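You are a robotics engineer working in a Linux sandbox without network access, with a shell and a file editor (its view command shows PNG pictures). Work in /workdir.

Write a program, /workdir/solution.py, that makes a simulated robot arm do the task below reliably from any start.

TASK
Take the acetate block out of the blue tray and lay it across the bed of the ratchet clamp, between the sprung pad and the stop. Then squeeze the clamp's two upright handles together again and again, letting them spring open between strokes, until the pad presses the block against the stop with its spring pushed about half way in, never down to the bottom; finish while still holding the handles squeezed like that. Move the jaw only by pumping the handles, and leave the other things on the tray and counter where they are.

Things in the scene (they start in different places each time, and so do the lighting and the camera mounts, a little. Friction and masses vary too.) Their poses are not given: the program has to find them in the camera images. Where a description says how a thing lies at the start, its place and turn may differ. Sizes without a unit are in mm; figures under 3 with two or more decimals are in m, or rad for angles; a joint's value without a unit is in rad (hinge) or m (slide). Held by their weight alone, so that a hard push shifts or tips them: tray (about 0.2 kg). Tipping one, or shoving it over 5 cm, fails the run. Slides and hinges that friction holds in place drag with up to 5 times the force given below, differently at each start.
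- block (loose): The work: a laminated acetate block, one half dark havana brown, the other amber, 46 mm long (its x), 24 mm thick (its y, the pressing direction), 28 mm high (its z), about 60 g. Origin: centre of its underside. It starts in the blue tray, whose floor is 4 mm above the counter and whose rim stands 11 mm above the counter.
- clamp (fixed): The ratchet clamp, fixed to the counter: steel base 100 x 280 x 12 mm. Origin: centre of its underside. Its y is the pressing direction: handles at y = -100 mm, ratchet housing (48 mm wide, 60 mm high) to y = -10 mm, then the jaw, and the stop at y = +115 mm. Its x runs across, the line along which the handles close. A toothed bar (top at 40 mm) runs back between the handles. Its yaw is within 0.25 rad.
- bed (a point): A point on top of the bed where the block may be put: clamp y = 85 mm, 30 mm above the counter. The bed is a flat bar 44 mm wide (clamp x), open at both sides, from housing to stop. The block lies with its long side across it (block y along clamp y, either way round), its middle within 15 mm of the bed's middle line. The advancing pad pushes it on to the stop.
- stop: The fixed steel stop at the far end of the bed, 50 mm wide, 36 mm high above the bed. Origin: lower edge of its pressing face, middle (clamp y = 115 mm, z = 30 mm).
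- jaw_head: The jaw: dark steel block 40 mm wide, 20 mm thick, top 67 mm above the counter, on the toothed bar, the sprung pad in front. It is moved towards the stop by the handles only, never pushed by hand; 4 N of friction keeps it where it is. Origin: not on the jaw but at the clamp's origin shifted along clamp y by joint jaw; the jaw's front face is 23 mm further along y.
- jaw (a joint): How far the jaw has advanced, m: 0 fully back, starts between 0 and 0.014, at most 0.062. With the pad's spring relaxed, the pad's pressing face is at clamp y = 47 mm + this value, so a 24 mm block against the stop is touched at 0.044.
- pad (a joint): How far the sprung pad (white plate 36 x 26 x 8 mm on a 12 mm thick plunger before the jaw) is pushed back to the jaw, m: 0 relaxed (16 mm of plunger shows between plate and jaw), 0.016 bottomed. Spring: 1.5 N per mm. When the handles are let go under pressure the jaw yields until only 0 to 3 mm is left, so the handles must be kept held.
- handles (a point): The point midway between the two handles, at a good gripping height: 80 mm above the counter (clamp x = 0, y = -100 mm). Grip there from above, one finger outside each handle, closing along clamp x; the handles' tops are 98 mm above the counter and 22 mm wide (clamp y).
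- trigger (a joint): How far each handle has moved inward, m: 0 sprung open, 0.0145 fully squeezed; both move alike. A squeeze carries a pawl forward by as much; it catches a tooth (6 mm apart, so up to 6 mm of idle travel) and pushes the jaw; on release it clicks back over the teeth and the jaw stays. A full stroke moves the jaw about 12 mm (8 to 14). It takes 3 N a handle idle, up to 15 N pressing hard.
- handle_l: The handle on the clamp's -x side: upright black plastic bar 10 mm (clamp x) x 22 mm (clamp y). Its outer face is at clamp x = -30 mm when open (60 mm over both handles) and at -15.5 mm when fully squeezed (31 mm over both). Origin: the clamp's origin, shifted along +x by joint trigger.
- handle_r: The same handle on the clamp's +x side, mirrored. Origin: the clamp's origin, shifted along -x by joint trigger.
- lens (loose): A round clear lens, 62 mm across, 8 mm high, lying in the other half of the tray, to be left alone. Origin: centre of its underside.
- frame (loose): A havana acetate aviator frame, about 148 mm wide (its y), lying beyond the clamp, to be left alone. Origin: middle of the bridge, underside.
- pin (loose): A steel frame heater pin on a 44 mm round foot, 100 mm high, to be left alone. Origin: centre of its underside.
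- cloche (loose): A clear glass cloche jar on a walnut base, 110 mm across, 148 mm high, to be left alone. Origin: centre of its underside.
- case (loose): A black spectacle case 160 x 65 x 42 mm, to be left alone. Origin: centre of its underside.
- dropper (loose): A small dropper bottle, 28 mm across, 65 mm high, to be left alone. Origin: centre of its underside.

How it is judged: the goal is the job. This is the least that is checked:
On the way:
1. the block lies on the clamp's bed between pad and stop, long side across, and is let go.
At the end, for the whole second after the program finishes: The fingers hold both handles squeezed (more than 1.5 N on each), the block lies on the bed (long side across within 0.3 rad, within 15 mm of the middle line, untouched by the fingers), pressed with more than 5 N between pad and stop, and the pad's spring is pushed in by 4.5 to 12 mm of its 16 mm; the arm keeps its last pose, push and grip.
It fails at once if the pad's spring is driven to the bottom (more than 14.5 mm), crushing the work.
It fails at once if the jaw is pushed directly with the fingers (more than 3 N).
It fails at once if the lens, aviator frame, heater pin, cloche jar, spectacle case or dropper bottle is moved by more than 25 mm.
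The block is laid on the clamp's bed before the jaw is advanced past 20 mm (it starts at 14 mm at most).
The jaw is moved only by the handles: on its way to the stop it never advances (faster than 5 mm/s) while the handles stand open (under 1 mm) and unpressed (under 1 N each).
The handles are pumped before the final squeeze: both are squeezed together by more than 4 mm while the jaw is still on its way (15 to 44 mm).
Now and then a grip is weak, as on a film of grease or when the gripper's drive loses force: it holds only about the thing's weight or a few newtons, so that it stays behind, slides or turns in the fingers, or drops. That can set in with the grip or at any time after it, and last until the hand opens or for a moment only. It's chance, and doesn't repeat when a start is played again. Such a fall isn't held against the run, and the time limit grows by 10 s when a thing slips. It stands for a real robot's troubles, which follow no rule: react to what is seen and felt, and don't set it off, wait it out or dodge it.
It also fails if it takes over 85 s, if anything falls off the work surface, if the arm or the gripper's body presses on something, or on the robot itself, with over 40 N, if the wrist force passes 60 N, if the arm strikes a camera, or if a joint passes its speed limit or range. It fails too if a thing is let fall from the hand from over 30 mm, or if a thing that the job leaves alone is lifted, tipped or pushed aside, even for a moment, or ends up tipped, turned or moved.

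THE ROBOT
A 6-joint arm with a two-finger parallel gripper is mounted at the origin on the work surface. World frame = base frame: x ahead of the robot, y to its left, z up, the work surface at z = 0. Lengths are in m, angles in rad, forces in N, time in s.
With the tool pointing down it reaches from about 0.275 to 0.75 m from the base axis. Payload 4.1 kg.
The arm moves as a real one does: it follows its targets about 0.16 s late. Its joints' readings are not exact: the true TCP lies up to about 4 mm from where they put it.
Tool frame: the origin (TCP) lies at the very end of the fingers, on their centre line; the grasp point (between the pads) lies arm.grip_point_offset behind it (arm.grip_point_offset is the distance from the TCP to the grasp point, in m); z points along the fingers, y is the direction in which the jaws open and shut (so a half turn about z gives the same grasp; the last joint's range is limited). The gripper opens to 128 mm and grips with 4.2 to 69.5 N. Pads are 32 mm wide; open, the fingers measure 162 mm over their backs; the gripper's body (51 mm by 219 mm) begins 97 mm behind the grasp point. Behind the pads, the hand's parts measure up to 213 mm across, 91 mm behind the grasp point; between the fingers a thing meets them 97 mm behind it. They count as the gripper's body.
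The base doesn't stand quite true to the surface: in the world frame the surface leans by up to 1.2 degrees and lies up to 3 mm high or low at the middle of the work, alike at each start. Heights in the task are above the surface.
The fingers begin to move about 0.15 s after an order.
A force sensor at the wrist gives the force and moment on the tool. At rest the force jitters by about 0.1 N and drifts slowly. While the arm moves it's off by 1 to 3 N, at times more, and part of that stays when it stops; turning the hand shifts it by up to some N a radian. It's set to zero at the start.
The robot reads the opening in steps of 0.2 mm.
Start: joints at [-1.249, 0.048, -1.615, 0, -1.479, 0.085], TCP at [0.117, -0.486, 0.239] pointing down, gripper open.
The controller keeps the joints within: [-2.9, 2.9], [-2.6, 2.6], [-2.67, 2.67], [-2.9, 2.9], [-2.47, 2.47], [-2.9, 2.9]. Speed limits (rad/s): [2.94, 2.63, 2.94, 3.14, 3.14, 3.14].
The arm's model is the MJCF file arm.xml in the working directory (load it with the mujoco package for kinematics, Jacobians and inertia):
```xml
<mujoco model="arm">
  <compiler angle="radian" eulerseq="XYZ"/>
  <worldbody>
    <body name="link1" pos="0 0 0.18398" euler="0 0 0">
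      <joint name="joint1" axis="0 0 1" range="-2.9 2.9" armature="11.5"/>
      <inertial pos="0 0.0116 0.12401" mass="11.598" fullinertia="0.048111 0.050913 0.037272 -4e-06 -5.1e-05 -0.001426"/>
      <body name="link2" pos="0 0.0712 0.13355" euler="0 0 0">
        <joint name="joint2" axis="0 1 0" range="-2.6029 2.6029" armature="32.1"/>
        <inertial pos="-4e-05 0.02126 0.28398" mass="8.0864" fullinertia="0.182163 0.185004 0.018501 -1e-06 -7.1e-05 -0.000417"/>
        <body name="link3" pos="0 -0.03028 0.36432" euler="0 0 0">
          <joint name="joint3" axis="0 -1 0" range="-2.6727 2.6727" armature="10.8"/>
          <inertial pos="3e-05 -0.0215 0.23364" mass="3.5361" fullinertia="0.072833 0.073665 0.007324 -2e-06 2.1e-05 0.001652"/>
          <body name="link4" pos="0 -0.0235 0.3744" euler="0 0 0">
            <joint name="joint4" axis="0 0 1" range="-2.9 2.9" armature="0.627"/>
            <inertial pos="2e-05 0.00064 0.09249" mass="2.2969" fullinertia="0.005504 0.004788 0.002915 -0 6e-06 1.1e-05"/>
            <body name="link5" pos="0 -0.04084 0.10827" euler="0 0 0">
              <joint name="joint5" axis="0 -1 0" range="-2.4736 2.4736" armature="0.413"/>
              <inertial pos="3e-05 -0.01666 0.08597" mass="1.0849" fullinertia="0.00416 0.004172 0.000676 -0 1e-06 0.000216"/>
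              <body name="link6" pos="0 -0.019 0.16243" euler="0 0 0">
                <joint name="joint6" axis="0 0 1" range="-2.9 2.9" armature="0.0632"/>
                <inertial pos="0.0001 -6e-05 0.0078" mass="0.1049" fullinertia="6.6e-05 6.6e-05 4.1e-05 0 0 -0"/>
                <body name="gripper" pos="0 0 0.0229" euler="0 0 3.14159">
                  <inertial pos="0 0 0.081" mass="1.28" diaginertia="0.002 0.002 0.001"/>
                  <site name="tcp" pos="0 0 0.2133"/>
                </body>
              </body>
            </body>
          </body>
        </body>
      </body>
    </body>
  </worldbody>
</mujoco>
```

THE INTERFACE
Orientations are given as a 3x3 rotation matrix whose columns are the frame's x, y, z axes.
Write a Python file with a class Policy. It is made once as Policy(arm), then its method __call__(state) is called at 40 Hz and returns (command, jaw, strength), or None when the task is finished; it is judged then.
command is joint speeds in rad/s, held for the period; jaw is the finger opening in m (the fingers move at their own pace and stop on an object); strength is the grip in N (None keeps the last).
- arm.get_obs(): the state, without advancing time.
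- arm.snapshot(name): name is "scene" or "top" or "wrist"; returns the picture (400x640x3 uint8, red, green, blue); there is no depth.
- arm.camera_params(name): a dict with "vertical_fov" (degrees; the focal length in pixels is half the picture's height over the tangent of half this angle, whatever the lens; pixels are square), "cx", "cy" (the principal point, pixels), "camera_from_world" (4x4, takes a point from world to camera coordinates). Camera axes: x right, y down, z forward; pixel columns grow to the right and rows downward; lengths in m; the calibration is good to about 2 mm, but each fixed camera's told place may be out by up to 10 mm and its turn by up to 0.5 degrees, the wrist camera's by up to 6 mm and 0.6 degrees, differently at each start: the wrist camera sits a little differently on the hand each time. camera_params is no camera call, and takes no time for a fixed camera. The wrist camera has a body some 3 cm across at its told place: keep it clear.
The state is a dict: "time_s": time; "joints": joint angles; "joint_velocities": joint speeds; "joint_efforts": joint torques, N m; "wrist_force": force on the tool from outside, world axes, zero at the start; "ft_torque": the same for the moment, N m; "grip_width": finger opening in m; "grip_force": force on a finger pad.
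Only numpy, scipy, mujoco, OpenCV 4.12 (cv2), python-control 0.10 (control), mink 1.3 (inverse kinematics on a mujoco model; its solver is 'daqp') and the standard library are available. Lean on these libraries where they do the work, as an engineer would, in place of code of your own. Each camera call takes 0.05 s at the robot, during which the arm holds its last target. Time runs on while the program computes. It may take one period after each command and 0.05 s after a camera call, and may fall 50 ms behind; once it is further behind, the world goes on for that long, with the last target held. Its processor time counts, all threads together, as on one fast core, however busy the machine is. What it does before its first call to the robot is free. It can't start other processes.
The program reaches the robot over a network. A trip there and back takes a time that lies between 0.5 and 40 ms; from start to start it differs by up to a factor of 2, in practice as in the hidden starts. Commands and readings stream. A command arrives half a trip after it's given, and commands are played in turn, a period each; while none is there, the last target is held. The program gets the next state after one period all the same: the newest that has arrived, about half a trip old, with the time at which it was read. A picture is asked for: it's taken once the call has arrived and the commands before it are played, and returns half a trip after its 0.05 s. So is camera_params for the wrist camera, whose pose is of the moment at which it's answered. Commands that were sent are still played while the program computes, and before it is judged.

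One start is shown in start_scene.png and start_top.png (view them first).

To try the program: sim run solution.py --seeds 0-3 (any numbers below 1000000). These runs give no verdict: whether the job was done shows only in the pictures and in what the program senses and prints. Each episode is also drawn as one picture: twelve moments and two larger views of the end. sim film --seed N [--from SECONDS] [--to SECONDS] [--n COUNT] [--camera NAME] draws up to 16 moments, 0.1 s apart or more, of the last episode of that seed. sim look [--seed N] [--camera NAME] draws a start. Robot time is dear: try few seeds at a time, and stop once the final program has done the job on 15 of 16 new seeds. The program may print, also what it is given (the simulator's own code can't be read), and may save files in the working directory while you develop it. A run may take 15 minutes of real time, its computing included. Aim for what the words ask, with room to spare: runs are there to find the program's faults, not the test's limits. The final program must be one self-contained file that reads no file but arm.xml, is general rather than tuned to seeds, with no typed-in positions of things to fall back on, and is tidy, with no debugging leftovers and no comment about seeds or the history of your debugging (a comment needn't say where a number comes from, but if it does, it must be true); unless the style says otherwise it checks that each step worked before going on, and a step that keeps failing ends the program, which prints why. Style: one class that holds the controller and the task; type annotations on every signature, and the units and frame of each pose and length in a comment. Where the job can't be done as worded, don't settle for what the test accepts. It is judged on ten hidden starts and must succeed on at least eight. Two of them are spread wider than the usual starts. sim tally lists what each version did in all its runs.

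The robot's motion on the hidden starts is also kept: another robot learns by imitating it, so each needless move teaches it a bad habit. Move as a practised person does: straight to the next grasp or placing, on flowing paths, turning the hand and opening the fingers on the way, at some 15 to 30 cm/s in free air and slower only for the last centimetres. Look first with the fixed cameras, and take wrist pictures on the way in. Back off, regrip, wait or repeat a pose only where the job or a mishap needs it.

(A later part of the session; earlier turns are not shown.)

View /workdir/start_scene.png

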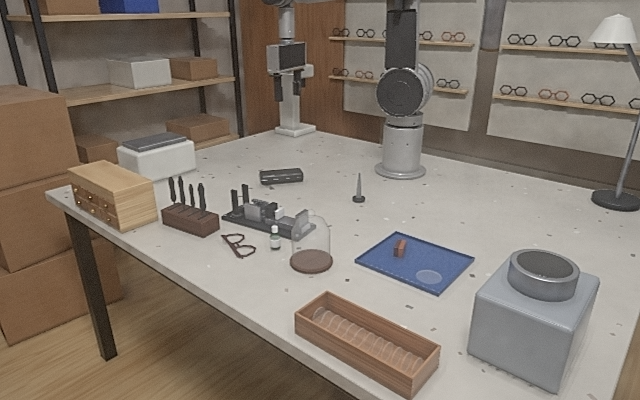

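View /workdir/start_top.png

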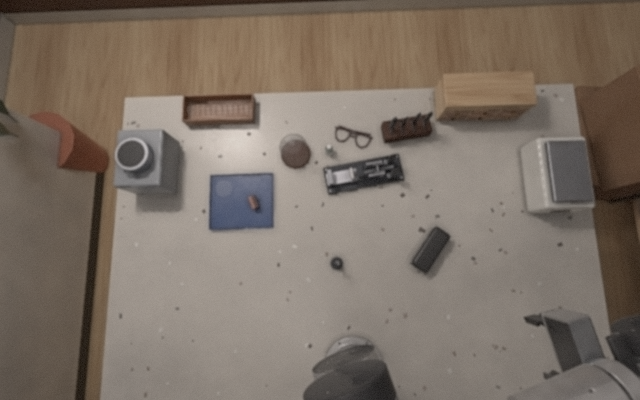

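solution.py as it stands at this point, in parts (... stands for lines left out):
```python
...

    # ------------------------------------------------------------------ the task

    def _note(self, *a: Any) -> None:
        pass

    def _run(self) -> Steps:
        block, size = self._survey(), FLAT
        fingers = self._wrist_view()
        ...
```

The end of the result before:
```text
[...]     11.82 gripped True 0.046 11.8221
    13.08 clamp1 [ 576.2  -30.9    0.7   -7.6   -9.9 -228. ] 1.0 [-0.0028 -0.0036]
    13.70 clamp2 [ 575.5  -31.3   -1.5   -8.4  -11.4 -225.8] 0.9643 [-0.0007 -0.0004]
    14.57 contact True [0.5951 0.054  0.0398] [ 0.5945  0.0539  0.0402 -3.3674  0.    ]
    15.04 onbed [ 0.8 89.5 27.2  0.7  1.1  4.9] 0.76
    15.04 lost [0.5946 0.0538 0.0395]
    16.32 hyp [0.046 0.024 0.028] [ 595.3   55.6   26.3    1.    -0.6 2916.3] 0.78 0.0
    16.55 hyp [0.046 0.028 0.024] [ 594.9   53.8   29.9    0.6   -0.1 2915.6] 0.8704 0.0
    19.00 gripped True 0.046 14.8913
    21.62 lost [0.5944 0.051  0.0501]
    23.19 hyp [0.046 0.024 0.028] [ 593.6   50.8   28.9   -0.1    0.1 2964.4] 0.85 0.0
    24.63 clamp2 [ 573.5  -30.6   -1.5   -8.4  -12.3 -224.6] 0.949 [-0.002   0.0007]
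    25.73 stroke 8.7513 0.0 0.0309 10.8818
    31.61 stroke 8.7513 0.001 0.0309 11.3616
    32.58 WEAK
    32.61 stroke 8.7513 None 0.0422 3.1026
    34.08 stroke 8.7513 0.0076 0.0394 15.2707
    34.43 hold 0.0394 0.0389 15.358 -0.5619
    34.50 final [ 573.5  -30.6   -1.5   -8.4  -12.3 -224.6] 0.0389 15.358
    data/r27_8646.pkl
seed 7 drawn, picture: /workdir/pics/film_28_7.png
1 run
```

```bash
cd /workdir; cp solution.py dev/noted.py; python - <<'E'
exec(open('dev/ed.py').read())
import re
rep('''    def _note(self, *a: Any) -> None:
        pass

''','')
s=re.sub(r'\n *self\._note\(.*','',s)
save()
E
cat -n solution.py | sed -n 1,420p
```

```bash
cd /workdir; cat -n solution.py | sed -n '421,$p'
```

```text
     1	"""Lay the acetate block in the ratchet clamp and pump the handles until the pad presses it.
     2	
     3	Lengths are in m, angles in rad, forces in N, times in s and picture coordinates in pixels.
     4	A *hand pose* is (x, y, z, yaw, pitch): the TCP in the world frame, the world heading of the
     5	line along which the fingers close, and the lean about that line (0 = pointing down).
     6	A *frame* is a 4x4 matrix that takes a thing's own coordinates to world coordinates.
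     7	"""
     8	import itertools
     9	from collections.abc import Callable, Generator, Sequence
    10	from typing import Any
    11	
    12	import cv2
    13	import mink
    14	import mujoco
    15	import numpy as np
    16	from scipy.interpolate import CubicHermiteSpline
    17	from scipy.optimize import least_squares
    18	from scipy.spatial.transform import Rotation
    19	
    20	Array = np.ndarray
    21	Steps = Generator[None, None, Any]  # a piece of the task; it yields once per control period
    22	Camera = tuple[Array, float, Array]  # camera_from_world, focal length, principal point
    23	View = tuple[Array, Camera, Array]  # picture, its camera, mask of what the hand leaves visible
    24	Edges = Array  # (n, 2, 3): a point on an edge, and a point just off it on its brighter side
    25	
    26	PERIOD = 0.025
    27	EXPOSURE_AGE = 0.048  # a picture is this much older than the state that follows it
    28	
    29	# Block, in its own frame (origin: centre of its underside).
    30	# Its size along the line it is gripped on (x), across that, and upwards, for each way it may lie.
    31	FLAT = np.array([0.046, 0.024, 0.028])
    32	ON_SIDE = np.array([0.046, 0.028, 0.024])
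    33	ON_END = np.array([0.024, 0.028, 0.046])
    34	TWO_TONE = 0.11  # least contrast between the amber and the havana half
    35	BLOCK_GRIP = 15.0
    36	HOVER = 0.035  # an approach is corrected from the wrist picture above this height over the grasp
    37	ROLL_LEANS = (-0.68, 0.55)  # the hand's pitch as it takes a block to tip it, and as it lets go
    38	GRASP_HEIGHT = 0.012  # fingertips above the block's underside: clear of tray rim and lens
    39	TRAY_FLOOR = 0.004  # above the counter
    40	
    41	# Clamp, in its own frame (origin: centre of its underside).
    42	BED = np.array([0.0, 0.087, 0.030])
    43	HANDLES = np.array([0.0, -0.100, 0.080])
    44	CLAMP_PARTS = (  # half width (x), from y, to y, top (z)
    45	    (0.050, -0.140, 0.140, 0.012),  # base
    46	    (0.046, 0.124, 0.136, 0.016),  # screws
    47	    (0.022, -0.010, 0.115, 0.030),  # bed
    48	    (0.025, 0.115, 0.129, 0.066),  # stop
    49	    (0.024, -0.066, 0.061, 0.067),  # housing, jaw and pad
    50	)
    51	STRADDLE = 0.078  # opening at which the fingers pass either side of jaw, housing and handles
    52	HANDLES_OPEN = 0.060  # over both handles
    53	HANDLES_SHUT = 0.031
    54	HANDLE_RATE = 40.0  # N on a finger per m of opening closed, from the handles' return spring
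    55	PAD_RATE = 750.0  # N on a finger per m that the pad's spring is pushed in
    56	PAD_TARGET = 0.008
    57	PAD_LEAST = 0.006
    58	PAD_GAIN = 0.45  # the pad's spring is pushed in by this share of the opening closed
    59	SQUEEZE_RATE = 0.048  # m/s of opening
    60	
    61	# Heights of the TCP above the counter at which it may travel sideways.
    62	CLEAR_LOW = 0.120
    63	CLEAR_TALL = 0.180
    64	
    65	# Plan of the counter, world frame: corner (x, y), cell size, cells along x and y.
    66	PLAN_CORNER = np.array([0.15, -0.55])
    67	PLAN_CELL = 0.003
    68	PLAN_SHAPE = (240, 390)
    69	
    70	UP = np.array([0.0, 0.0, 1.0, 0.0, 0.0])  # as a change of hand pose
    71	TRAVEL_SPEED = 0.27
    72	VERTICAL_SPEED = 0.19
    73	TURN_SPEED = 1.3  # rad/s
    74	MIN_RADIUS = 0.34  # paths bow out to stay this far from the base axis
    75	
    76	
    77	class Policy:
    78	    """The controller and the task."""
    79	
    80	    def __init__(self, arm: Any) -> None:
    81	        cv2.setNumThreads(1)
    82	        self._model = mujoco.MjModel.from_xml_path("arm.xml")
    83	        self._measured = mink.Configuration(self._model)
    84	        self._commanded = mink.Configuration(self._model)
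    85	        self._tcp_task = mink.FrameTask("tcp", "site", position_cost=1.0, orientation_cost=1.0)
    86	        self._limits = [
    87	            mink.ConfigurationLimit(self._model, min_distance_from_limits=0.05),
    88	            mink.VelocityLimit(self._model, {f"joint{i}": 2.2 for i in range(1, 7)}),
    89	        ]
    90	        self._arm = arm
    91	        self._state = arm.get_obs()
    92	        self._commanded.update(self._state["joints"])
    93	        hand = self._hand()
    94	        self._pose = np.r_[hand[:3, 3], np.arctan2(hand[1, 1], hand[0, 1]) % -(2 * np.pi), 0.0]
    95	        self._queue = np.zeros((0, 5))  # change of the hand pose in each coming period
    96	        self._opening = 0.128
    97	        self._strength = 15.0
    98	        self._wrist = self._camera("wrist")
    99	        self._camera_from_hand = self._wrist[0] @ hand
   100	        self._clamp = np.eye(4)
   101	        self._tall = np.zeros(PLAN_SHAPE)  # distance to the nearest thing that may be tall
   102	        self._tray = np.zeros(PLAN_SHAPE, np.uint8)
   103	        self._brown = np.zeros(PLAN_SHAPE, np.uint8)  # other things of the block's colour
   104	        self._tare = np.zeros(3)  # wrist force with the handles let go, world axes
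   105	        self._task = self._run()
   106	
   107	    def __call__(self, state: dict[str, Any]) -> tuple[Array, float, float] | None:
   108	        self._state = state
   109	        try:
   110	            next(self._task)
   111	        except StopIteration:
   112	            return None
   113	        except RuntimeError as reason:
   114	            print(f"Giving up: {reason}")
   115	            return None
   116	        if len(self._queue):
   117	            self._pose = self._pose + self._queue[0]
   118	            self._queue = self._queue[1:]
   119	        self._tcp_task.set_target(mink.SE3.from_matrix(self._hand_frame(self._pose)))
   120	        speeds = mink.solve_ik(self._commanded, [self._tcp_task], PERIOD, "daqp",
   121	                               damping=1e-6, limits=self._limits)
   122	        self._commanded.integrate_inplace(speeds, PERIOD)
   123	        return speeds, self._opening, self._strength
   124	
   125	    # ------------------------------------------------------------------ the task
   126	
   127	    def _run(self) -> Steps:
   128	        block, size = self._survey(), FLAT
   129	        fingers = self._wrist_view()
   130	        self._hop(self._grasp_pose(block, size) + HOVER * UP)
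   131	        yield from self._calibrate(fingers)
   132	        for attempt in range(6):
   133	            depth = yield from self._pick(block, size, attempt == 0)
   134	            if depth is not None and (yield from self._place(depth)):
   135	                break
   136	            block, size = yield from self._find_block()
   137	            for _ in range(2):  # a block on its side is first taken to the bed, where there is room
   138	                if size is ON_END or (size is ON_SIDE and self._on_bed(block)):
   139	                    yield from self._roll(block, size)
   140	                    block, size = yield from self._find_block()
   141	            if size is FLAT and self._on_bed(block):
   142	                self._hop(self._handles_pose())
   143	                break
   144	            self._hop(self._grasp_pose(block, size) + HOVER * UP)
   145	        else:
   146	            raise RuntimeError("the block could not be laid on the bed")
   147	        yield from self._reach_handles()
   148	        yield from self._pump()
   149	
   150	    def _pick(self, block: Array, size: Array, first: bool) -> Steps:
   151	        """Finish the approach under way and grip the block (a frame) by its ends.
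   152	
   153	        Returns the height of the fingertips above the block's underside, or None on a miss.
   154	        A fallen block may lie close to other things, so it is neared more carefully.
   155	        """
   156	        self._opening = size[0] + (0.024 if first else 0.016)
   157	        yield from self._until(lambda: self._in_clear_view(block, size))
   158	        seen, support = yield from self._fit_block(block, size, self._wrist_view(), 0.03 if first else 0.008, 0.006)
   159	        if support < 0.4:
   160	            return None
   161	        if first:  # the top camera misplaces block and clamp much alike
   162	            self._clamp[:2, 3] += seen[:2, 3] - block[:2, 3]
   163	        self._steer(self._grasp_pose(seen, size) + HOVER * UP, 0.4)
   164	        self._lower(HOVER, 0.08 if first else 0.025, 0.55)
   165	        yield from self._until(lambda: self._remaining() < 0.06)
   166	        block, support = yield from self._fit_block(seen, size, self._wrist_view(), 0.004, 0.005)
   167	        if support < 0.4:
   168	            block = seen
   169	        self._steer(self._grasp_pose(block, size), 0.3)
   170	        if not (yield from self._grip(size)):
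   171	            return None
   172	        return self._hand()[2, 3] - block[2, 3]
   173	
   174	    def _grip(self, size: Array) -> Steps:
   175	        """Close on the block at the end of the queued descent; return whether it is held."""
   176	        yield from self._until_touch(0.003, 6.0)
   177	        self._opening, self._strength = size[0] - 0.016, BLOCK_GRIP
   178	        held = yield from self._until(lambda: self._state["grip_force"] > 0.7 * BLOCK_GRIP
   179	                                      and abs(self._state["grip_width"] - size[0]) < 0.003, 0.9)
   180	        self._opening = size[0] - 0.004  # if the block slips out, the fingers close no further
   181	        return held
   182	
   183	    def _place(self, depth: float) -> Steps:
   184	        """Lay the held block on the bed; if it lies well, set off for the handles and say so."""
   185	        empty = 0  # periods for which the pads have felt nothing
   186	        for _ in self._carry(depth):
   187	            empty = empty + 1 if self._state["grip_force"] < 0.05 else 0
   188	            if empty > 2 or self._state["grip_width"] < self._opening + 0.001:
   189	                return False
   190	            yield
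   191	        yield from self._release(STRADDLE)
   192	        view = self._wrist_view()
   193	        self._line(self._goal() + 0.025 * UP, 0.1)
   194	        block, support = yield from self._fit_block(self._clamp @ self._frame(BED), FLAT, view, 0.012, 0.002)
   195	        if support < 0.4 or not self._on_bed(block) or not self._lies_as(view, block, FLAT):
   196	            return False
   197	        self._line(self._handles_pose(), 0.22)
   198	        return True
   199	
   200	    def _carry(self, depth: float) -> Steps:
   201	        """Bring the block, whose underside is depth below the fingertips, down on to the bed."""
   202	        def above_bed(height: float) -> Array:
   203	            return self._clamp_pose(BED + [0, 0, depth + height])
   204	
   205	        self._hop(above_bed(0.05), 0.045)
   206	        yield from self._until(lambda: self._remaining(2) < 0.05)
   207	        for _ in range(3):
   208	            if (yield from self._refine_clamp(lambda: above_bed(0.05), 0.02, holding=True)):
   209	                break
   210	        else:
   211	            raise RuntimeError("the wrist camera cannot make out the clamp")
   212	        self._lower(0.047, 0.09, 0.5)
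   213	        yield from self._until(lambda: self._remaining() < 0.055)
   214	        yield from self._refine_clamp(lambda: above_bed(0.003), 0.004, holding=True)
   215	        self._lower(0.009, 0.009, 0.4)
   216	        touched = yield from self._until_touch(0.001, 3.0)
   217	
   218	    def _reach_handles(self) -> Steps:
   219	        """Finish the move under way to the handles, centring on them from a last picture."""
   220	        yield from self._until(lambda: self._remaining() < 0.045)
   221	        yield from self._refine_clamp(self._handles_pose, 0.006, holding=False)
   222	        if not (yield from self._until(lambda: self._remaining() < 0.003, 2.0)):
   223	            raise RuntimeError("the hand did not reach the handles")
   224	
   225	    def _refine_clamp(self, goal: Callable[[], Array], span: float, holding: bool) -> Steps:
   226	        """Look at the clamp and steer to the hand pose that follows; return whether it was seen."""
   227	        clamp, support = yield from self._fit_clamp(self._wrist_view(holding), span)
   228	        if support < 0.5:
   229	            return False
   230	        self._clamp = clamp
   231	        self._steer(goal(), 0.4 if span > 0.01 else 0.25)
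   232	        return True
   233	
   234	    def _release(self, opening: float) -> Steps:
   235	        held = self._state["grip_width"]
   236	        self._opening = opening
   237	        if not (yield from self._until(lambda: self._state["grip_width"] > held + 0.012, 1.5)):
   238	            raise RuntimeError("the fingers do not open")
   239	
   240	    def _on_bed(self, block: Array) -> bool:
   241	        """Whether a block's frame lies across the bed, between the pad and the stop."""
   242	        local = np.linalg.inv(self._clamp) @ block
   243	        return bool(np.all(np.abs(local[:3, 3] - BED) < [0.011, 0.019, 0.008]) and abs(local[1, 0]) < 0.25)
   244	
   245	    def _find_block(self) -> Steps:
   246	        """After a miss or a fall, look about for the block; return its frame and how it lies."""
   247	        spot = self._hand()[:3, 3]
   248	        self._brake()
   249	        self._add(np.outer(self._profile(0.02, 0.2, 0.1), 0.02 * UP))  # off a block that fell below
   250	        self._opening = STRADDLE
   251	        yield from self._until(lambda: len(self._queue) == 0 and self._state["grip_width"] > 0.06, 1.5)
   252	        yaw = self._goal()[3]
   253	        camera_side = self._hand_frame(self._goal() * [1, 1, 1, 1, 0])[:2, 0]
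   254	        looks = [(-0.06, CLEAR_TALL), (-0.18, CLEAR_TALL), (0.08, CLEAR_TALL)]
   255	        for shift, height in [(0.0, CLEAR_LOW), *looks] if spot[2] < CLEAR_LOW else looks:
   256	            place = spot[:2] + shift * camera_side
   257	            self._hop(np.r_[place, max(height, self._floor(place)), yaw, 0.0])
   258	            yield from self._until(lambda: self._remaining() < 0.006 and len(self._queue) == 0)
   259	            found = yield from self._recognise_block(self._wrist_view())
   260	            if found:
   261	                return found
   262	        raise RuntimeError("the block is nowhere to be seen")
   263	
   264	    def _roll(self, block: Array, size: Array) -> Steps:
   265	        """Tip a block that fell on its side or end a quarter turn, and leave it lying flat."""
   266	        if size is ON_END and self._clamp_top(block[:2, 3]) > -0.5:
   267	            raise RuntimeError("the block stands on end on the clamp, with no room to tip it")
   268	        take = self._grasp_pose(block, size)
   269	        leave = self._clamp_pose(BED - [0, 0.002, 0]) if size is ON_SIDE else take.copy()
   270	        take[2::2] = block[2, 3] + size[2] / 2 + 0.003, ROLL_LEANS[0]
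   271	        leave[2::2] = take[2] + 0.02, ROLL_LEANS[1]
   272	        self._opening = size[0] + 0.02
   273	        self._hop(take + HOVER * UP)
   274	        self._lower(HOVER, 0.03, 0.4)
   275	        if (yield from self._grip(size)):
   276	            self._line(take + 0.02 * UP, 0.1)
   277	            self._line(leave, 0.15, 0.3)
   278	            self._lower(0.035, 0.025, 0.2)
   279	            yield from self._until_touch(0.001, 3.0)
   280	            yield from self._release(size[0] + 0.02)
   281	
   282	    def _pump(self) -> Steps:
   283	        """Pump the handles until the pad's spring is half in, and keep them held there."""
   284	        drag, furthest, gently = None, 0.0, False
   285	        for _ in range(20):
   286	            drag, pressed = yield from self._squeeze(drag, gently)
   287	            if pressed is not None:
   288	                no_gain = min(pressed, furthest) > PAD_LEAST  # the jaw yields as much as a stroke adds
   289	                if (pressed > PAD_TARGET - 0.001 or no_gain) and (yield from self._hold()):
   290	                    return
   291	                furthest = max(furthest, pressed)
   292	            gently = pressed is None or furthest > 0.003
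   293	            self._opening = HANDLES_OPEN + 0.004
   294	            if not (yield from self._until(lambda: self._state["grip_width"] > HANDLES_OPEN - 0.006, 1.5)):
   295	                raise RuntimeError("the fingers do not open")
   296	        raise RuntimeError("pumping does not bring the pad to press on the block")
   297	
   298	    def _squeeze(self, drag: float | None, gently: bool) -> Steps:
   299	        """Make one stroke, ending it early if the pad's spring comes half way in.
   300	
   301	        drag is the force on a finger that moves the jaw freely, None before it has been felt;
   302	        whatever a finger feels beyond it is the pad's spring. The grip is limited to match, so
   303	        the spring cannot be bottomed. Returns drag and how far the spring is pushed in, which
   304	        is None if the grip gave way or lurched, so that the stroke tells nothing.
   305	        """
   306	        self._strength = 15.0 if drag is None else (
   307	            drag + HANDLE_RATE * (HANDLES_OPEN - HANDLES_SHUT) + PAD_RATE * (PAD_TARGET + 0.0007))
   308	        self._opening = HANDLES_OPEN + 0.002
   309	        rate = SQUEEZE_RATE / (2 if gently else 1)
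   310	        past = []  # time, opening and load on a finger, since the handles began to close
   311	        pushing = []  # loads in the last part of the stroke, where the pawl has surely caught
   312	        touch, end = 0.0, HANDLES_SHUT - 0.002  # openings: where the pad touches, where to stop
   313	        patience = 0.6
   314	        while patience > 0:
   315	            self._opening = min(self._opening, max(self._opening - rate * PERIOD, end))
   316	            patience -= PERIOD * (self._opening <= end)
   317	            yield
   318	            self._centre()
   319	            time, width = self._state["time_s"], self._state["grip_width"]
   320	            load = self._state["grip_force"] - HANDLE_RATE * (HANDLES_OPEN - width)
   321	            if width > HANDLES_OPEN - 0.008 and not past:
   322	                continue
   323	            past.append((time, width, load))
   324	            if len(past) < 3:
   325	                continue
   326	            speed = (past[-3][1] - width) / max(time - past[-3][0], PERIOD)
   327	            if speed > rate + 0.03 or load < max(entry[2] for entry in past) - 2.0:
   328	                return drag, None
   329	            if speed > 0.5 * rate and width > HANDLES_SHUT + 0.0005:
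   330	                if width < HANDLES_SHUT + 0.007:
   331	                    pushing.append(load)
   332	                if drag is not None:
   333	                    touch = width + (load - drag) / PAD_RATE / PAD_GAIN
   334	                    end = max(touch - PAD_TARGET / PAD_GAIN, HANDLES_SHUT - 0.002)
   335	            if width < max(end + 0.001, HANDLES_SHUT + 0.0005):
   336	                if drag is None and len(pushing) > 2:
   337	                    drag = float(np.median(pushing))
   338	                return drag, max(touch - width, 0.0) * PAD_GAIN
   339	        return drag, (load - drag) / PAD_RATE if drag is not None and load > drag else None  # stalled
   340	
   341	    def _side_force(self) -> float:
   342	        """Force on the hand along the closing line: one finger pressing more than the other."""
   343	        return float((self._state["wrist_force"] - self._tare) @ self._hand_frame(self._pose)[:3, 1])
   344	
   345	    def _centre(self) -> None:
   346	        """Give way a little to the side force, so that both fingers bear on their handles."""
   347	        if self._state["grip_force"] == 0:
   348	            self._tare = self._state["wrist_force"]
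   349	        speed = np.clip(1.5e-4 * self._side_force(), -0.003, 0.003)
   350	        self._pose[:3] += speed * PERIOD * self._hand_frame(self._pose)[:3, 1]
   351	
   352	    def _hold(self) -> Steps:
   353	        """Lock the fingers where they come to rest; return whether both handles stay firmly held."""
   354	        width = self._state["grip_width"]
   355	        for tick in range(14):
   356	            if tick == 6:
   357	                self._opening = max(self._opening, self._state["grip_width"] - 0.001)
   358	            self._centre()
   359	            yield
   360	        force = self._state["grip_force"]
   361	        return (self._state["grip_width"] < width + 0.001 and force > PAD_RATE * PAD_TARGET + 1.0
   362	                and force - abs(self._side_force()) / 2 > 4.0)
   363	
   364	    # ------------------------------------------------------------------ poses
   365	
   366	    def _hand(self, joints: Array | None = None) -> Array:
   367	        """Frame of the tool for the given joint angles, by default the measured ones."""
   368	        self._measured.update(self._state["joints"] if joints is None else joints)
   369	        return self._measured.get_transform_frame_to_world("tcp", "site").as_matrix()
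   370	
   371	    @staticmethod
   372	    def _frame(position: Sequence[float], turn: Sequence[float] = (0, 0, 0)) -> Array:
   373	        """Frame from a position and a rotation vector."""
   374	        frame = np.eye(4)
   375	        frame[:3, :3] = Rotation.from_rotvec(turn).as_matrix()
   376	        frame[:3, 3] = position
   377	        return frame
   378	
   379	    @staticmethod
   380	    def _hand_frame(pose: Array) -> Array:
   381	        """Frame of the tool at a hand pose."""
   382	        frame = np.eye(4)
   383	        frame[:3, :3] = Rotation.from_euler(
   384	            "ZY", [pose[3] - np.pi / 2, np.pi + pose[4]]).as_matrix()
   385	        frame[:3, 3] = pose[:3]
   386	        return frame
   387	
   388	    @staticmethod
   389	    def _apply(frame: Array, points: Array) -> Array:
   390	        return points @ frame[:3, :3].T + frame[:3, 3]
   391	
   392	    @staticmethod
   393	    def _heading(frame: Array) -> float:
   394	        """World heading of a frame's x axis."""
   395	        return float(np.arctan2(frame[1, 0], frame[0, 0]))
   396	
   397	    def _clamp_pose(self, point: Array) -> Array:
   398	        """Hand pose at a point of the clamp frame, closing across it, camera to the handles."""
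   399	        return np.r_[self._apply(self._clamp, point), self._heading(self._clamp) - np.pi, 0.0]
   400	
   401	    def _handles_pose(self) -> Array:
   402	        return self._clamp_pose(HANDLES - [0, 0, self._arm.grip_point_offset])
   403	
   404	    def _grasp_pose(self, block: Array, size: Array) -> Array:
   405	        """Hand pose that takes the block by its ends, with the least turning of the wrist.
   406	
   407	        Beside the clamp, it is shifted or raised as far as the fingers need to clear that.
   408	        """
   409	        reach = size[0] / 2 + np.linspace(0.001, 0.027, 8)
   410	        fingers = np.array(list(itertools.product([*reach, *-reach], np.linspace(-0.018, 0.018, 10), [0])))
   411	        options = []
   412	        for shift in (0, -0.004, 0.004, -0.008, 0.008):
   413	            centre = block @ self._frame([0, shift, GRASP_HEIGHT])
   414	            clear = self._clamp_top(self._apply(centre, fingers)[:, :2]).max() + 0.003
   415	            options.append(np.r_[centre[:2, 3], max(block[2, 3] + GRASP_HEIGHT, clear)])
   416	        position = min(options, key=lambda option: option[2])
   417	        if position[2] > block[2, 3] + size[2] - 0.004:
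   418	            raise RuntimeError("the block lies where the fingers cannot get at it")
   419	        yaws = self._heading(block) + np.pi * np.arange(-3, 2)
   420	        last_joint = np.arctan2(position[1], position[0]) - yaws - np.pi / 2
```

```text
   421	        yaws = yaws[np.abs(last_joint) < 2.65]
   422	        return np.r_[position, yaws[np.argmin(np.abs(yaws - self._goal()[3]))], 0.0]
   423	
   424	    # ------------------------------------------------------------------ motion
   425	
   426	    def _goal(self) -> Array:
   427	        """Hand pose at the end of the queued motion."""
   428	        return self._pose + self._queue.sum(axis=0)
   429	
   430	    def _remaining(self, axes: int = 3) -> float:
   431	        """Distance from the measured TCP to the goal (axes=2: in plan only)."""
   432	        return float(np.linalg.norm((self._goal()[:3] - self._hand()[:3, 3])[:axes]))
   433	
   434	    @staticmethod
   435	    def _profile(distance: float, speed: float, ramp: float = 0.5) -> Array:
   436	        """Share of a smooth move that is done in each period."""
   437	        cruise = abs(distance) / speed
   438	        if cruise < ramp:
   439	            cruise = ramp = max(np.sqrt(cruise * ramp), 0.1)
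   440	        shares = np.convolve(np.ones(round(cruise / PERIOD)), np.hanning(round(ramp / PERIOD) + 2)[1:-1])
   441	        return shares / shares.sum()
   442	
   443	    def _add(self, changes: Array, delay: int = 0) -> None:
   444	        """Lay a move (change of hand pose per period) over the queued motion."""
   445	        end = delay + len(changes)
   446	        self._queue = np.pad(self._queue, ((0, max(end - len(self._queue), 0)), (0, 0)))
   447	        self._queue[delay:end] += changes
   448	
   449	    def _steer(self, goal: Array, duration: float) -> None:
   450	        """Bend the queued motion so that it ends at a new hand pose."""
   451	        change = goal - self._goal()
   452	        duration = max(duration, np.linalg.norm(change[:3]) / 0.08, abs(change[3]) / 0.7)
   453	        shares = np.hanning(round(duration / PERIOD) + 2)[1:-1]
   454	        self._add(np.outer(shares / shares.sum(), change))
   455	
   456	    def _line(self, goal: Array, speed: float, delay: float = 0.0) -> None:
   457	        """Queue a straight move to a hand pose."""
   458	        change = goal - self._goal()
   459	        length = max(np.linalg.norm(change[:3]), np.abs(change[3:]).max() * speed / TURN_SPEED)
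   460	        self._add(np.outer(self._profile(length, speed), change), round(delay / PERIOD))
   461	
   462	    def _lower(self, depth: float, speed: float, overlap: float) -> None:
   463	        """Queue a descent that sets in a given time before the queued motion ends."""
   464	        self._add(np.outer(self._profile(depth, speed, overlap), -depth * UP),
   465	                  max(len(self._queue) - round(overlap / PERIOD), 0))
   466	
   467	    def _brake(self) -> None:
   468	        """Drop the queued motion and come to rest, going no lower than the hand now is."""
   469	        self._queue = np.outer(np.hanning(21)[10:], self._queue[:1].sum(axis=0))
   470	        self._queue[:, 2] = np.maximum(self._queue[:, 2], 0.0)
   471	        self._add(np.outer([1 / 3] * 3, max(self._hand()[2, 3] - self._pose[2], 0.0) * UP))
   472	
   473	    def _floor(self, places: Array) -> Array:
   474	        """Lowest height at which the TCP may travel sideways at world (x, y) places."""
   475	        return np.where(self._tall[self._cells(places)] < 0.08, CLEAR_TALL, CLEAR_LOW)
   476	
   477	    def _hop(self, goal: Array, last_fall: float = 0.0) -> None:
   478	        """Queue one rounded move up, over whatever is in the way, and down to a hand pose."""
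   479	        start = self._goal()
   480	        change = (goal - start) * [1, 1, 0, 1, 1]
   481	        length = max(np.linalg.norm(change[:2]), np.abs(change[3:]).max() * TRAVEL_SPEED / TURN_SPEED)
   482	        done = np.r_[0.0, np.cumsum(self._profile(length, TRAVEL_SPEED, 0.6))]
   483	        path = start + np.outer(done, change)
   484	        radius = np.linalg.norm(path[:, :2], axis=1)
   485	        nearest = np.argmin(radius)
   486	        if radius[nearest] < MIN_RADIUS and 0.15 < done[nearest] < 0.85:
   487	            bow = np.sin(np.pi * done) / np.sin(np.pi * done[nearest])
   488	            path[:, :2] += np.outer(bow, path[nearest, :2] * (MIN_RADIUS / radius[nearest] - 1))
   489	
   490	        # Lowest safe height along the path; steep funnels lead down to its two ends.
   491	        floor = self._floor(path[:, :2])
   492	        for end in (start, goal):
   493	            away = np.linalg.norm(path[:, :2] - end[:2], axis=1)
   494	            floor = np.minimum(floor, end[2] + np.minimum(12 * away, 0.025 + 3 * away))
   495	        top = max(floor.max() + min(0.02, length / 5), start[2], goal[2] + last_fall)
   496	
   497	        rise = (top - start[2]) * self._profile(top - start[2], VERTICAL_SPEED)
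   498	        fall = (top - goal[2]) * self._profile(top - goal[2], VERTICAL_SPEED, 0.7)
   499	        tick = np.arange(len(path))
   500	        lead = max(0, np.max(np.searchsorted(start[2] + np.cumsum(rise), floor - 1e-3) - tick))
   501	        lag = max(0, np.max(np.searchsorted(goal[2] + np.cumsum(fall[::-1]), floor - 1e-3) - tick[::-1]))
   502	        self._add(np.outer(rise, UP))
   503	        self._add(np.diff(path, axis=0), lead)
   504	        self._add(np.outer(fall, -UP), max(lead + len(path) + lag - len(fall), 0))
   505	
   506	    def _until(self, condition: Callable[[], bool], timeout: float = 8.0) -> Steps:
   507	        """Let the queued motion run until the condition holds; return whether it did."""
   508	        deadline = self._state["time_s"] + timeout
   509	        while not condition():
   510	            if self._state["time_s"] > deadline:
   511	                return False
   512	            yield
   513	        return True
   514	
   515	    def _until_touch(self, within: float, force: float) -> Steps:
   516	        """Run a descent to within a distance of its goal, or stop it where the hand is pushed up."""
   517	        upward = []
   518	
   519	        def touching() -> bool:
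   520	            upward.append(self._state["wrist_force"][2])
   521	            return upward[-1] - np.median(upward[-20:]) > force
   522	
   523	        yield from self._until(lambda: touching() or self._remaining() < within, len(self._queue) * PERIOD + 0.6)
   524	        if touching():
   525	            self._queue = self._queue[:0]
   526	            self._brake()
   527	        return touching()
   528	
   529	    # ------------------------------------------------------------------ cameras
   530	
   531	    def _camera(self, name: str) -> Camera:
   532	        told = self._arm.camera_params(name)
   533	        focal = 200 / np.tan(np.radians(told["vertical_fov"]) / 2)
   534	        return np.asarray(told["camera_from_world"]), focal, np.array([told["cx"], told["cy"]])
   535	
   536	    def _project(self, camera: Camera, points: Array) -> Array:
   537	        """Pixels of world points."""
   538	        seen = self._apply(camera[0], points)
   539	        return seen[..., :2] / seen[..., 2:] * camera[1] + camera[2]
   540	
   541	    def _wrist_camera(self, hand: Array) -> Camera:
   542	        """The wrist camera when the tool is at the given frame."""
   543	        return self._camera_from_hand @ np.linalg.inv(hand), *self._wrist[1:]
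   544	
   545	    def _wrist_view(self, holding: bool = False) -> View:
   546	        """Take a wrist picture on the move and work out where the camera was."""
   547	        before = self._arm.get_obs()
   548	        picture = self._arm.snapshot("wrist")
   549	        self._state = after = self._arm.get_obs()
   550	        joints = CubicHermiteSpline(*([before[key], after[key]] for key in (
   551	            "time_s", "joints", "joint_velocities")))(after["time_s"] - EXPOSURE_AGE)
   552	        low, high = np.sort([before["grip_width"], after["grip_width"]]) / 2
   553	        boxes = [((-0.017, 0.017), (side * (low - 0.001), side * (high + 0.022)), (-0.11, 0.001))
   554	                 for side in (-1, 1)]  # the fingers, the hand's body and the block: tool frame
   555	        boxes.append(((-0.05, 0.021), (-0.11, 0.11), (-0.13, -0.108)))
   556	        if holding:
   557	            boxes.append(((-0.015, 0.015), (-0.025, 0.025), (-0.02, 0.015)))
   558	        visible = np.ones(picture.shape[:2], np.uint8)
   559	        for box in boxes:
   560	            corners = self._project(self._wrist_camera(np.eye(4)), np.array(list(itertools.product(*box))))
   561	            cv2.fillConvexPoly(visible, cv2.convexHull(corners.astype(np.int32)), 0)
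   562	        return picture, self._wrist_camera(self._hand(joints)), visible
   563	
   564	    def _in_clear_view(self, block: Array, size: Array) -> bool:
   565	        """Whether the block is near, and shows above or between the fingers in the wrist picture."""
   566	        hand = self._hand()
   567	        corners = np.array(list(itertools.product((-0.5, 0.5), (-0.5, 0.5), (0, 1)))) * size
   568	        columns, rows = self._project(self._wrist_camera(hand), self._apply(block, corners)).T
   569	        above = (rows > 30) & (rows < 195) & (columns > 100) & (columns < 540)
   570	        between = (rows > 30) & (rows < 275) & (columns > 305) & (columns < 420)
   571	        return self._remaining(2) < (0.10 if np.all(above | between) else 0.02)
   572	
   573	    @staticmethod
   574	    def _brightness(picture: Array) -> Array:
   575	        """Logarithm of the grey level, so that an edge counts alike in light and shade."""
   576	        return np.log(cv2.cvtColor(picture, cv2.COLOR_RGB2GRAY).astype(np.float32) + 15)
   577	
   578	    @staticmethod
   579	    def _redness(picture: Array) -> Array:
   580	        """Negative on the tray, near zero on counter and steel, positive on acetate."""
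   581	        red, blue = picture[..., 0].astype(np.float32), picture[..., 2].astype(np.float32)
   582	        return 2 * (red - blue) / (red + blue + 10)
   583	
   584	    @staticmethod
   585	    def _red_excess(picture: Array) -> Array:
   586	        """Like the redness, but linear in the light, so that its edges are not displaced."""
   587	        return (picture[..., 0].astype(np.float32) - picture[..., 2]) / 60
   588	
   589	    @staticmethod
   590	    def _lack_of_blue(picture: Array) -> Array:
   591	        """Sets the block's dark half off from the pale counter, where the redness hardly does."""
   592	        return picture[..., 2].astype(np.float32) / -100
   593	
   594	    # ------------------------------------------------------------------ the first look
   595	
   596	    def _plan(self, picture: Array, camera: Camera, height: float) -> Array:
   597	        """A picture redrawn as a plan of the counter, true for things at the given height."""
   598	        cells = np.moveaxis(np.indices(PLAN_SHAPE), 0, -1)
   599	        points = np.dstack([PLAN_CORNER + PLAN_CELL * cells, np.full(PLAN_SHAPE, height)])
   600	        pixels = self._project(camera, points).astype(np.float32)
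   601	        return cv2.remap(picture, pixels, None, cv2.INTER_LINEAR, borderMode=cv2.BORDER_REPLICATE)
   602	
   603	    @staticmethod
   604	    def _cells(places: Array) -> tuple[Array, ...]:
   605	        """Index into the plan for world (x, y) places."""
   606	        cells = ((places - PLAN_CORNER) / PLAN_CELL).round().astype(int)
   607	        return tuple(np.clip(cells, 0, np.subtract(PLAN_SHAPE, 1)).T)
   608	
   609	    def _blob_frame(self, blob: Array, height: float) -> Array:
   610	        """Frame at a plan blob's middle, with x along its length."""
   611	        cells = np.argwhere(blob)
   612	        middle = PLAN_CORNER + PLAN_CELL * cells.mean(axis=0)
   613	        length = np.linalg.eigh(np.cov(cells.T))[1][:, 1]
   614	        return self._frame([*middle, height], [0, 0, np.arctan2(length[1], length[0])])
   615	
   616	    def _survey(self) -> Array:
   617	        """Find the clamp, the tall things and the block from above; return the block's frame."""
   618	        camera = self._camera("top")
   619	        plan = self._plan(self._arm.snapshot("top"), camera, 0.018)
   620	        redness, brightness = cv2.GaussianBlur(self._redness(plan), (0, 0), 1), self._brightness(plan)
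   621	
   622	        # The tray is the largest patch bluer than the counter, the block the reddest spot in it.
   623	        count, labels, stats, _ = cv2.connectedComponentsWithStats(
   624	            (redness < np.median(redness) - 0.16).astype(np.uint8))
   625	        areas = stats[1:, cv2.CC_STAT_AREA] * PLAN_CELL ** 2
   626	        if count < 2 or areas.max() < 0.015:
   627	            raise RuntimeError("the tray is not to be seen")
   628	        blue = labels == 1 + np.argmax(areas)
   629	        tray = cv2.fillConvexPoly(self._tray, cv2.convexHull(cv2.findNonZero(blue.astype(np.uint8))), 1)
   630	        redder = (redness - np.median(redness[blue])) * cv2.erode(tray, None, iterations=2)
   631	        if redder.max() < 0.2:
   632	            raise RuntimeError("the block is not to be seen in the tray")
   633	        labels = cv2.connectedComponents((redder > 0.5 * redder.max()).astype(np.uint8))[1]
   634	        block = labels == labels.flat[redder.argmax()]
   635	        brown = ((redness > np.median(redness) + 0.1) & (tray == 0)).astype(np.uint8)
   636	        self._brown = cv2.dilate(cv2.morphologyEx(brown, cv2.MORPH_OPEN, np.ones((7, 7))), np.ones((9, 9)))
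   637	
   638	        # The clamp's base is the 100 x 280 mm outline that is darker inside than outside.
   639	        def outside(points: Array) -> Array:
   640	            return (np.abs(points[..., :2]) - [0.05, 0.14]).max(axis=-1)
   641	
   642	        offsets = PLAN_CELL * (np.moveaxis(np.indices((111, 111)), 0, -1) - 55)
   643	        best = 0.2
   644	        for yaw in np.arange(-0.48, 0.49, 0.06):
   645	            gap = outside(offsets @ self._frame([0, 0, 0], [0, 0, yaw])[:2, :2])
   646	            inner, outer = (gap < 0) & (gap > -0.015), (gap > 0) & (gap < 0.015)
   647	            kernel = (outer / outer.sum() - inner / inner.sum()).astype(np.float32)
   648	            _, contrast, _, cell = cv2.minMaxLoc(cv2.filter2D(brightness, -1, kernel))
   649	            if contrast > best:
   650	                best = contrast
   651	                self._clamp = self._frame([*(PLAN_CORNER + PLAN_CELL * np.array(cell[::-1])), 0], [0, 0, yaw])
   652	        if best == 0.2:
   653	            raise RuntimeError("the clamp is not to be seen")
   654	
   655	        # Any other dark patch may be the foot of something tall.
   656	        points = PLAN_CORNER + PLAN_CELL * np.moveaxis(np.indices(PLAN_SHAPE), 0, -1)
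   657	        clamp = outside((points - self._clamp[:2, 3]) @ self._clamp[:2, :2]) < 0.012
   658	        counter = cv2.morphologyEx(cv2.blur(brightness, (5, 5)), cv2.MORPH_CLOSE, np.ones((51, 51)))
   659	        dark = (brightness < counter - 0.17) & ~clamp & (cv2.dilate(tray, None, iterations=3) == 0)
   660	        dark = cv2.morphologyEx(dark.astype(np.uint8), cv2.MORPH_OPEN, np.ones((7, 7)))
< truncated lines 241-249 >
...linalg.norm(np.subtract(end, start)) / step), 2)
   670	        points = np.linspace(start, end, 2 * count + 1)[1::2]
   671	        along = np.subtract(end, start)
   672	        return np.stack([points, points + 1e-4 * along / np.linalg.norm(along), points + 1e-4 * np.asarray(bright)], axis=1)
   673	
   674	    def _rectangle(self, xs: Sequence[float], ys: Sequence[float], z: float, step: float) -> Edges:
   675	        """Edges of a level rectangle that is brighter than its surroundings."""
   676	        return np.concatenate(
   677	            [self._edge([x, ys[0], z], [x, ys[1], z], [np.sign(np.mean(xs) - x), 0, 0], step) for x in xs]
   678	            + [self._edge([xs[0], y, z], [xs[1], y, z], [0, np.sign(np.mean(ys) - y), 0], step) for y in ys])
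   679	
   680	    def _clamp_edges(self) -> Edges:
   681	        """Base, housing plates, stop and corner screws, in the clamp frame."""
   682	        edges = [self._edge([x, -0.14, 0.009], [x, 0.14, 0.009], [np.sign(x), 0, 0], 0.012) for x in (-0.05, 0.05)]
   683	        edges.append(self._edge([-0.05, -0.14, 0.009], [0.05, -0.14, 0.009], [0, -1, 0], 0.008))
   684	        edges.append(self._rectangle((-0.0245, 0.0245), (0.1153, 0.1283), 0.066, 0.005))
   685	        for side in (-1, 1):
   686	            edges.append(self._rectangle((side * 0.018, side * 0.024), (-0.066, -0.010), 0.060, 0.004))
   687	            edges.append(self._edge([side * 0.034, 0.14, 0.010], [side * 0.05, 0.14, 0.010], [0, 1, 0], 0.003))
   688	            for y in (-0.13, 0.13):
   689	                angles = np.linspace(0, 2 * np.pi, 9)
   690	                rim = 0.0052 * np.c_[np.cos(angles), np.sin(angles), 0 * angles]
   691	                middle = np.array([side * 0.04, y, 0.016])
   692	                edges += [self._edge(middle + a, middle + b, -(a + b) / 0.01, 1.0) for a, b in itertools.pairwise(rim)]
   693	        return np.concatenate(edges)
   694	
   695	    def _box_edges(self, size: Array, eye: Array, step: float) -> Edges:
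   696	        """Outline of a box standing on its frame's origin, as seen from a point in that frame."""
   697	        middle = np.array([0, 0, size[2] / 2])
   698	        edges = []
   699	        for axis, *signs in itertools.product(range(3), (-1, 1), (-1, 1)):
   700	            others = [(axis + 1) % 3, (axis + 2) % 3]
   701	            facing = signs * (eye - middle)[others] > size[others] / 2
   702	            if facing[0] != facing[1]:
   703	                offset, half = np.zeros(3), np.eye(3)[axis] * size / 2
   704	                offset[others] = signs * size[others] / 2
   705	                edges.append(self._edge(middle + offset - half, middle + offset + half, -offset / np.linalg.norm(offset), step))
   706	        return np.concatenate(edges)
   707	
   708	    def _pad_edges(self, side: int, opening: float) -> Edges:
   709	        """Outline of one grooved finger pad against the counter, in the tool frame."""
   710	        outline = 1e-3 * np.array([[14.8, 8, 0], [14.8, 0, 0], [10.6, 0, 0], [0, 5.9, 0],
   711	                                   [-10.6, 0, 0], [-14.8, 0, 0], [-14.8, 0, -25]])
   712	        outline[:, 1] = side * (outline[:, 1] + opening / 2)
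   713	        return np.concatenate([self._edge(a, b, [1, 0, 0] if i == 0 else [0, -side, 0], 0.0015)
   714	                               for i, (a, b) in enumerate(itertools.pairwise(outline))])
   715	
   716	    def _draw(self, camera: Camera, frame: Array, edges: Edges) -> tuple[Array, Array]:
   717	        """Pixels of a model's edge points, and unit normals towards their brighter side."""
   718	        pixels, along, bright = np.moveaxis(self._project(camera, self._apply(frame, edges)), 1, 0)
   719	        normals = (along - pixels)[:, ::-1] * [1, -1]
   720	        normals *= np.sign(np.sum(normals * (bright - pixels), axis=1, keepdims=True))
   721	        return pixels, normals / (np.linalg.norm(normals, axis=1, keepdims=True) + 1e-12)
   722	
   723	    @staticmethod
   724	    def _sample(image: Array, pixels: Array) -> Array:
   725	        return cv2.remap(image, pixels.astype(np.float32), None, cv2.INTER_LINEAR)
   726	
   727	    def _match(self, view: View, frame: Array, edges: Edges, reach: float) -> tuple[Array, Array, Array, Array]:
   728	        """Look for each edge across itself: its offset, whether found, whether visible, normal."""
   729	        image, camera, visible = view
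   730	        pixels, normals = self._draw(camera, frame, edges)
   731	        offsets = np.arange(-reach - 1, reach + 1.1, 0.5)
   732	        probes = pixels[:, None] + offsets[:, None] * normals[:, None]
   733	        levels = self._sample(image, probes)
   734	        slopes = levels[:, 2:] - levels[:, :-2]
   735	        peak = slopes[:, 1:-1].argmax(axis=1) + 1
   736	        left, middle, right = (slopes[np.arange(len(peak)), peak + k] for k in (-1, 0, 1))
   737	        shift = np.clip(0.5 * (left - right) / np.minimum(left - 2 * middle + right, -1e-6), -1, 1)
   738	        shown = self._sample(visible, probes).all(axis=1)
   739	        found = shown & (middle > 0.04) & (middle >= np.maximum(left, right))
   740	        return pixels + (offsets[peak + 1] + shift / 2)[:, None] * normals, normals, found, shown
   741	
   742	    def _search(self, view: View, frame: Array, edges: Edges, span: float, turns: Sequence[float]) -> Steps:
   743	        """Slide and turn a model in its own plane to where its edges are strongest."""
   744	        image, camera, visible = view
   745	        smooth = cv2.GaussianBlur(image, (0, 0), 1.3)
   746	        inside = cv2.erode(visible, np.ones((5, 5)))
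   747	        slope = np.dstack([cv2.Sobel(smooth, -1, *order, scale=1 / 8) * inside for order in ((1, 0), (0, 1))])
   748	        grid = np.arange(-span, span + 1e-6, 0.002)
   749	        shifts = np.array([(x, y, 0.0) for x in grid for y in grid])
   750	        middle = self._apply(frame, edges[:, 0].mean(axis=0))
   751	        slides = self._project(camera, middle + shifts @ frame[:3, :3].T) - self._project(camera, middle)
   752	        best, result = -np.inf, frame
   753	        for turn in turns:
   754	            pixels, normals = self._draw(camera, frame @ self._frame([0, 0, 0], [0, 0, turn]), edges)
   755	            strength = np.einsum("spk,pk->sp", self._sample(slope, slides[:, None] + pixels), normals)
   756	            scores = np.clip(strength, -0.03, 0.12).sum(axis=1)
   757	            if scores.max() > best:
   758	                best, result = scores.max(), frame @ self._frame(shifts[scores.argmax()], [0, 0, turn])
   759	            yield
   760	        return result
   761	
   762	    def _fit(self, view: View, edges: Edges, frame: Array, prior: Array, spread: Sequence[float],
   763	             reaches: Sequence[float]) -> Steps:
   764	        """Move a model's frame until its edges lie on those in the picture.
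   765	
   766	        spread is how far (x, y, z, then turns about them) it is likely to be from the prior
   767	        frame. Returns the frame and its support: the share of visible edge points that agree.
   768	        """
   769	        offset = np.linalg.inv(prior) @ frame
   770	        units = np.r_[offset[:3, 3], Rotation.from_matrix(offset[:3, :3]).as_rotvec()] / spread
   771	
   772	        def placed(values: Array) -> Array:
   773	            return prior @ self._frame(*np.split(values * spread, 2))
   774	
   775	        def misses(values: Array) -> Array:
   776	            drawn = self._project(view[1], self._apply(placed(values), edges[:, 0]))
   777	            return np.sum((drawn - pixels) * normals, axis=1)[found]
   778	
   779	        def costs(step: Array) -> Array:
   780	            return np.r_[np.arctan(misses(units + step) * 2 / reach), units + step]
   781	
   782	        for reach in reaches:
   783	            pixels, normals, found, shown = self._match(view, placed(units), edges, reach)
   784	            units = units + least_squares(costs, np.zeros(6), max_nfev=8).x
   785	            yield
   786	        return placed(units), np.sum(np.abs(misses(units)) < 1.0) / max(shown.sum(), 20)
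   787	
   788	    def _filtered(self, view: View, channel: Callable[[Array], Array]) -> View:
   789	        return cv2.GaussianBlur(channel(view[0]), (0, 0), 0.7), view[1], view[2]
   790	
   791	    def _calibrate(self, view: View) -> Steps:
   792	        """Correct the wrist camera's place on the hand from where it sees the open fingers."""
   793	        for _ in range(3):
   794	            image = self._filtered(view, self._brightness)[0]
   795	            view = image, (np.eye(4), *self._wrist[1:]), np.ones(image.shape, np.uint8)
   796	            pads = np.concatenate([self._pad_edges(side, self._state["grip_width"]) for side in (-1, 1)])
   797	            edges = self._apply(self._camera_from_hand, pads)
   798	            shift = yield from self._search(view, np.eye(4), edges, 0.012, [0.0])
   799	            shift, support = yield from self._fit(view, edges, shift, np.eye(4), [0.004] * 3 + [0.006] * 3, (8, 5, 3, 2))
   800	            if support > 0.8:
   801	                self._camera_from_hand = shift @ self._camera_from_hand
   802	                return
   803	            yield from self._until(lambda: False, 0.4)
   804	            view = self._wrist_view()
   805	        raise RuntimeError("the wrist camera cannot make out the fingers")
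   806	
   807	    def _block_edges(self, block: Array, size: Array, view: View, end_step: float) -> Edges:
   808	        """The block's top and its outline: the glossy sides may mirror it or its surroundings."""
   809	        x, y, z = size * [0.495, 0.495, 1]
   810	        edges = [self._box_edges(size, np.linalg.inv(view[1][0] @ block)[:3, 3], 0.005)]
   811	        for side in (-1, 1):
   812	            edges.append(self._edge([-x, side * y, z], [x, side * y, z], [0, -side, 0], 0.005))
   813	            edges.append(self._edge([side * x, -0.9 * y, z], [side * x, 0.9 * y, z], [-side, 0, 0], end_step))
   814	        return np.concatenate(edges)
   815	
   816	    def _fit_block(self, block: Array, size: Array, view: View, span: float, height_doubt: float,
   817	                   turn: float = 0.15) -> Steps:
   818	        """Find the block within +-span and +-turn of a frame; return its frame and support."""
   819	        alike = self._filtered(view, lambda picture: np.minimum(self._redness(picture), 0.3))  # both halves
   820	        found = yield from self._search(alike, block, self._block_edges(block, size, view, 0.004), span,
   821	                                        np.arange(-turn, turn + 0.01, 0.15))
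   822	        edges = self._block_edges(found, size, view, 0.001)  # the ends' spacing tells the distance best
   823	        fits = []
   824	        for channel in (self._red_excess, self._lack_of_blue):
   825	            fits.append((yield from self._fit(self._filtered(view, channel), edges, found, found,
   826	                                              [0.02, 0.02, height_doubt, 0.003, 0.003, 0.2], (4, 2.5))))
   827	            if fits[-1][1] > 0.6:
   828	                break
   829	        return max(fits, key=lambda fit: fit[1])
   830	
   831	    def _fit_clamp(self, view: View, span: float) -> Steps:
   832	        """Find the clamp within +-span of where it is expected; return its frame and support."""
   833	        view, edges = self._filtered(view, self._brightness), self._clamp_edges()
   834	        found = yield from self._search(view, self._clamp, edges, span, np.array([-2, 0, 2]) * span)
   835	        return (yield from self._fit(view, edges, found, found, [0.02, 0.02, 0.006, 0.008, 0.008, 0.05], (4, 2.5, 1.5)))
   836	
   837	    def _lies_as(self, view: View, block: Array, size: Array) -> bool:
   838	        """Whether the block's top has the colours it should: acetate from end to end, and
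   839	        split into amber and havana unless it lies on its side."""
   840	        spots = np.array(list(itertools.product((-0.25, 0.25), np.linspace(-0.4, 0.4, 9))))
   841	        points = np.c_[(spots if size is ON_END else spots[:, ::-1]) * size[:2], np.full(len(spots), size[2])]
   842	        pixels = self._project(view[1], self._apply(block, points)).reshape(2, -1, 2)
   843	        darker, redder = sorted(self._redness(self._sample(cv2.blur(view[0], (3, 3)), pixels)), key=np.median)
   844	        two_tone = np.median(redder) - np.median(darker) > TWO_TONE
   845	        return bool(redder.min() > max(0.55 * np.median(redder), 0.05) and np.median(darker) > -0.1
   846	                    and two_tone != (size is ON_SIDE))
   847	
   848	    def _clamp_top(self, places: Array) -> Array:
   849	        """World height of the clamp at world (x, y) places; far below where there is none."""
   850	        x, y = np.moveaxis((places - self._clamp[:2, 3]) @ self._clamp[:2, :2], -1, 0)
   851	        return self._clamp[2, 3] + np.max([np.where((np.abs(x) < half) & (low < y) & (y < high), top, -1.0)
   852	                                           for half, low, high, top in CLAMP_PARTS], axis=0)
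   853	
   854	    def _recognise_block(self, view: View) -> Steps:
   855	        """Find the block anywhere in a wrist picture; return its frame and size as it lies."""
   856	        level = FLAT[2]
   857	        redness = self._plan(self._redness(view[0]), view[1], level)
   858	        shown = self._plan(np.pad(view[2][1:-1, 1:-1], 1), view[1], level) > 0
   859	        red = shown & (redness > np.median(redness[shown & (redness > -0.1)]) + 0.1)
   860	        count, labels = cv2.connectedComponents(cv2.morphologyEx(red.astype(np.uint8), cv2.MORPH_OPEN, np.ones((4, 4))))
   861	        eye = np.linalg.inv(view[1][0])[:3, 3]
   862	        for label in range(1, count):
   863	            patch = labels == label
   864	            blob = self._blob_frame(patch, level)
   865	            cell = self._cells(blob[:2, 3])
   866	            whole = shown[cv2.dilate(patch.astype(np.uint8), None) > 0].all()
   867	            if not whole or not 0.0003 < patch.sum() * PLAN_CELL ** 2 < 0.003 or self._brown[cell]:
   868	                continue
   869	            ground = np.clip(self._clamp_top(blob[:2, 3]), TRAY_FLOOR * self._tray[cell], self._clamp[2, 3] + BED[2])
   870	            for size, heading, turn in ((FLAT, 0, 0.45), (ON_SIDE, 0, 0.45), (ON_END, 0, 0.75), (ON_END, np.pi / 2, 0.75)):
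   871	                top = eye + (blob[:3, 3] - eye) * (eye[2] - ground - size[2]) / (eye[2] - level)
   872	                guess = self._frame([*top[:2], ground], [0, 0, self._heading(blob) + heading])
   873	                block, support = yield from self._fit_block(guess, size, view, 0.012, 0.004, turn)
   874	                if support > 0.5 and self._lies_as(view, block, size):
   875	                    return block, size
   876	        return None
```

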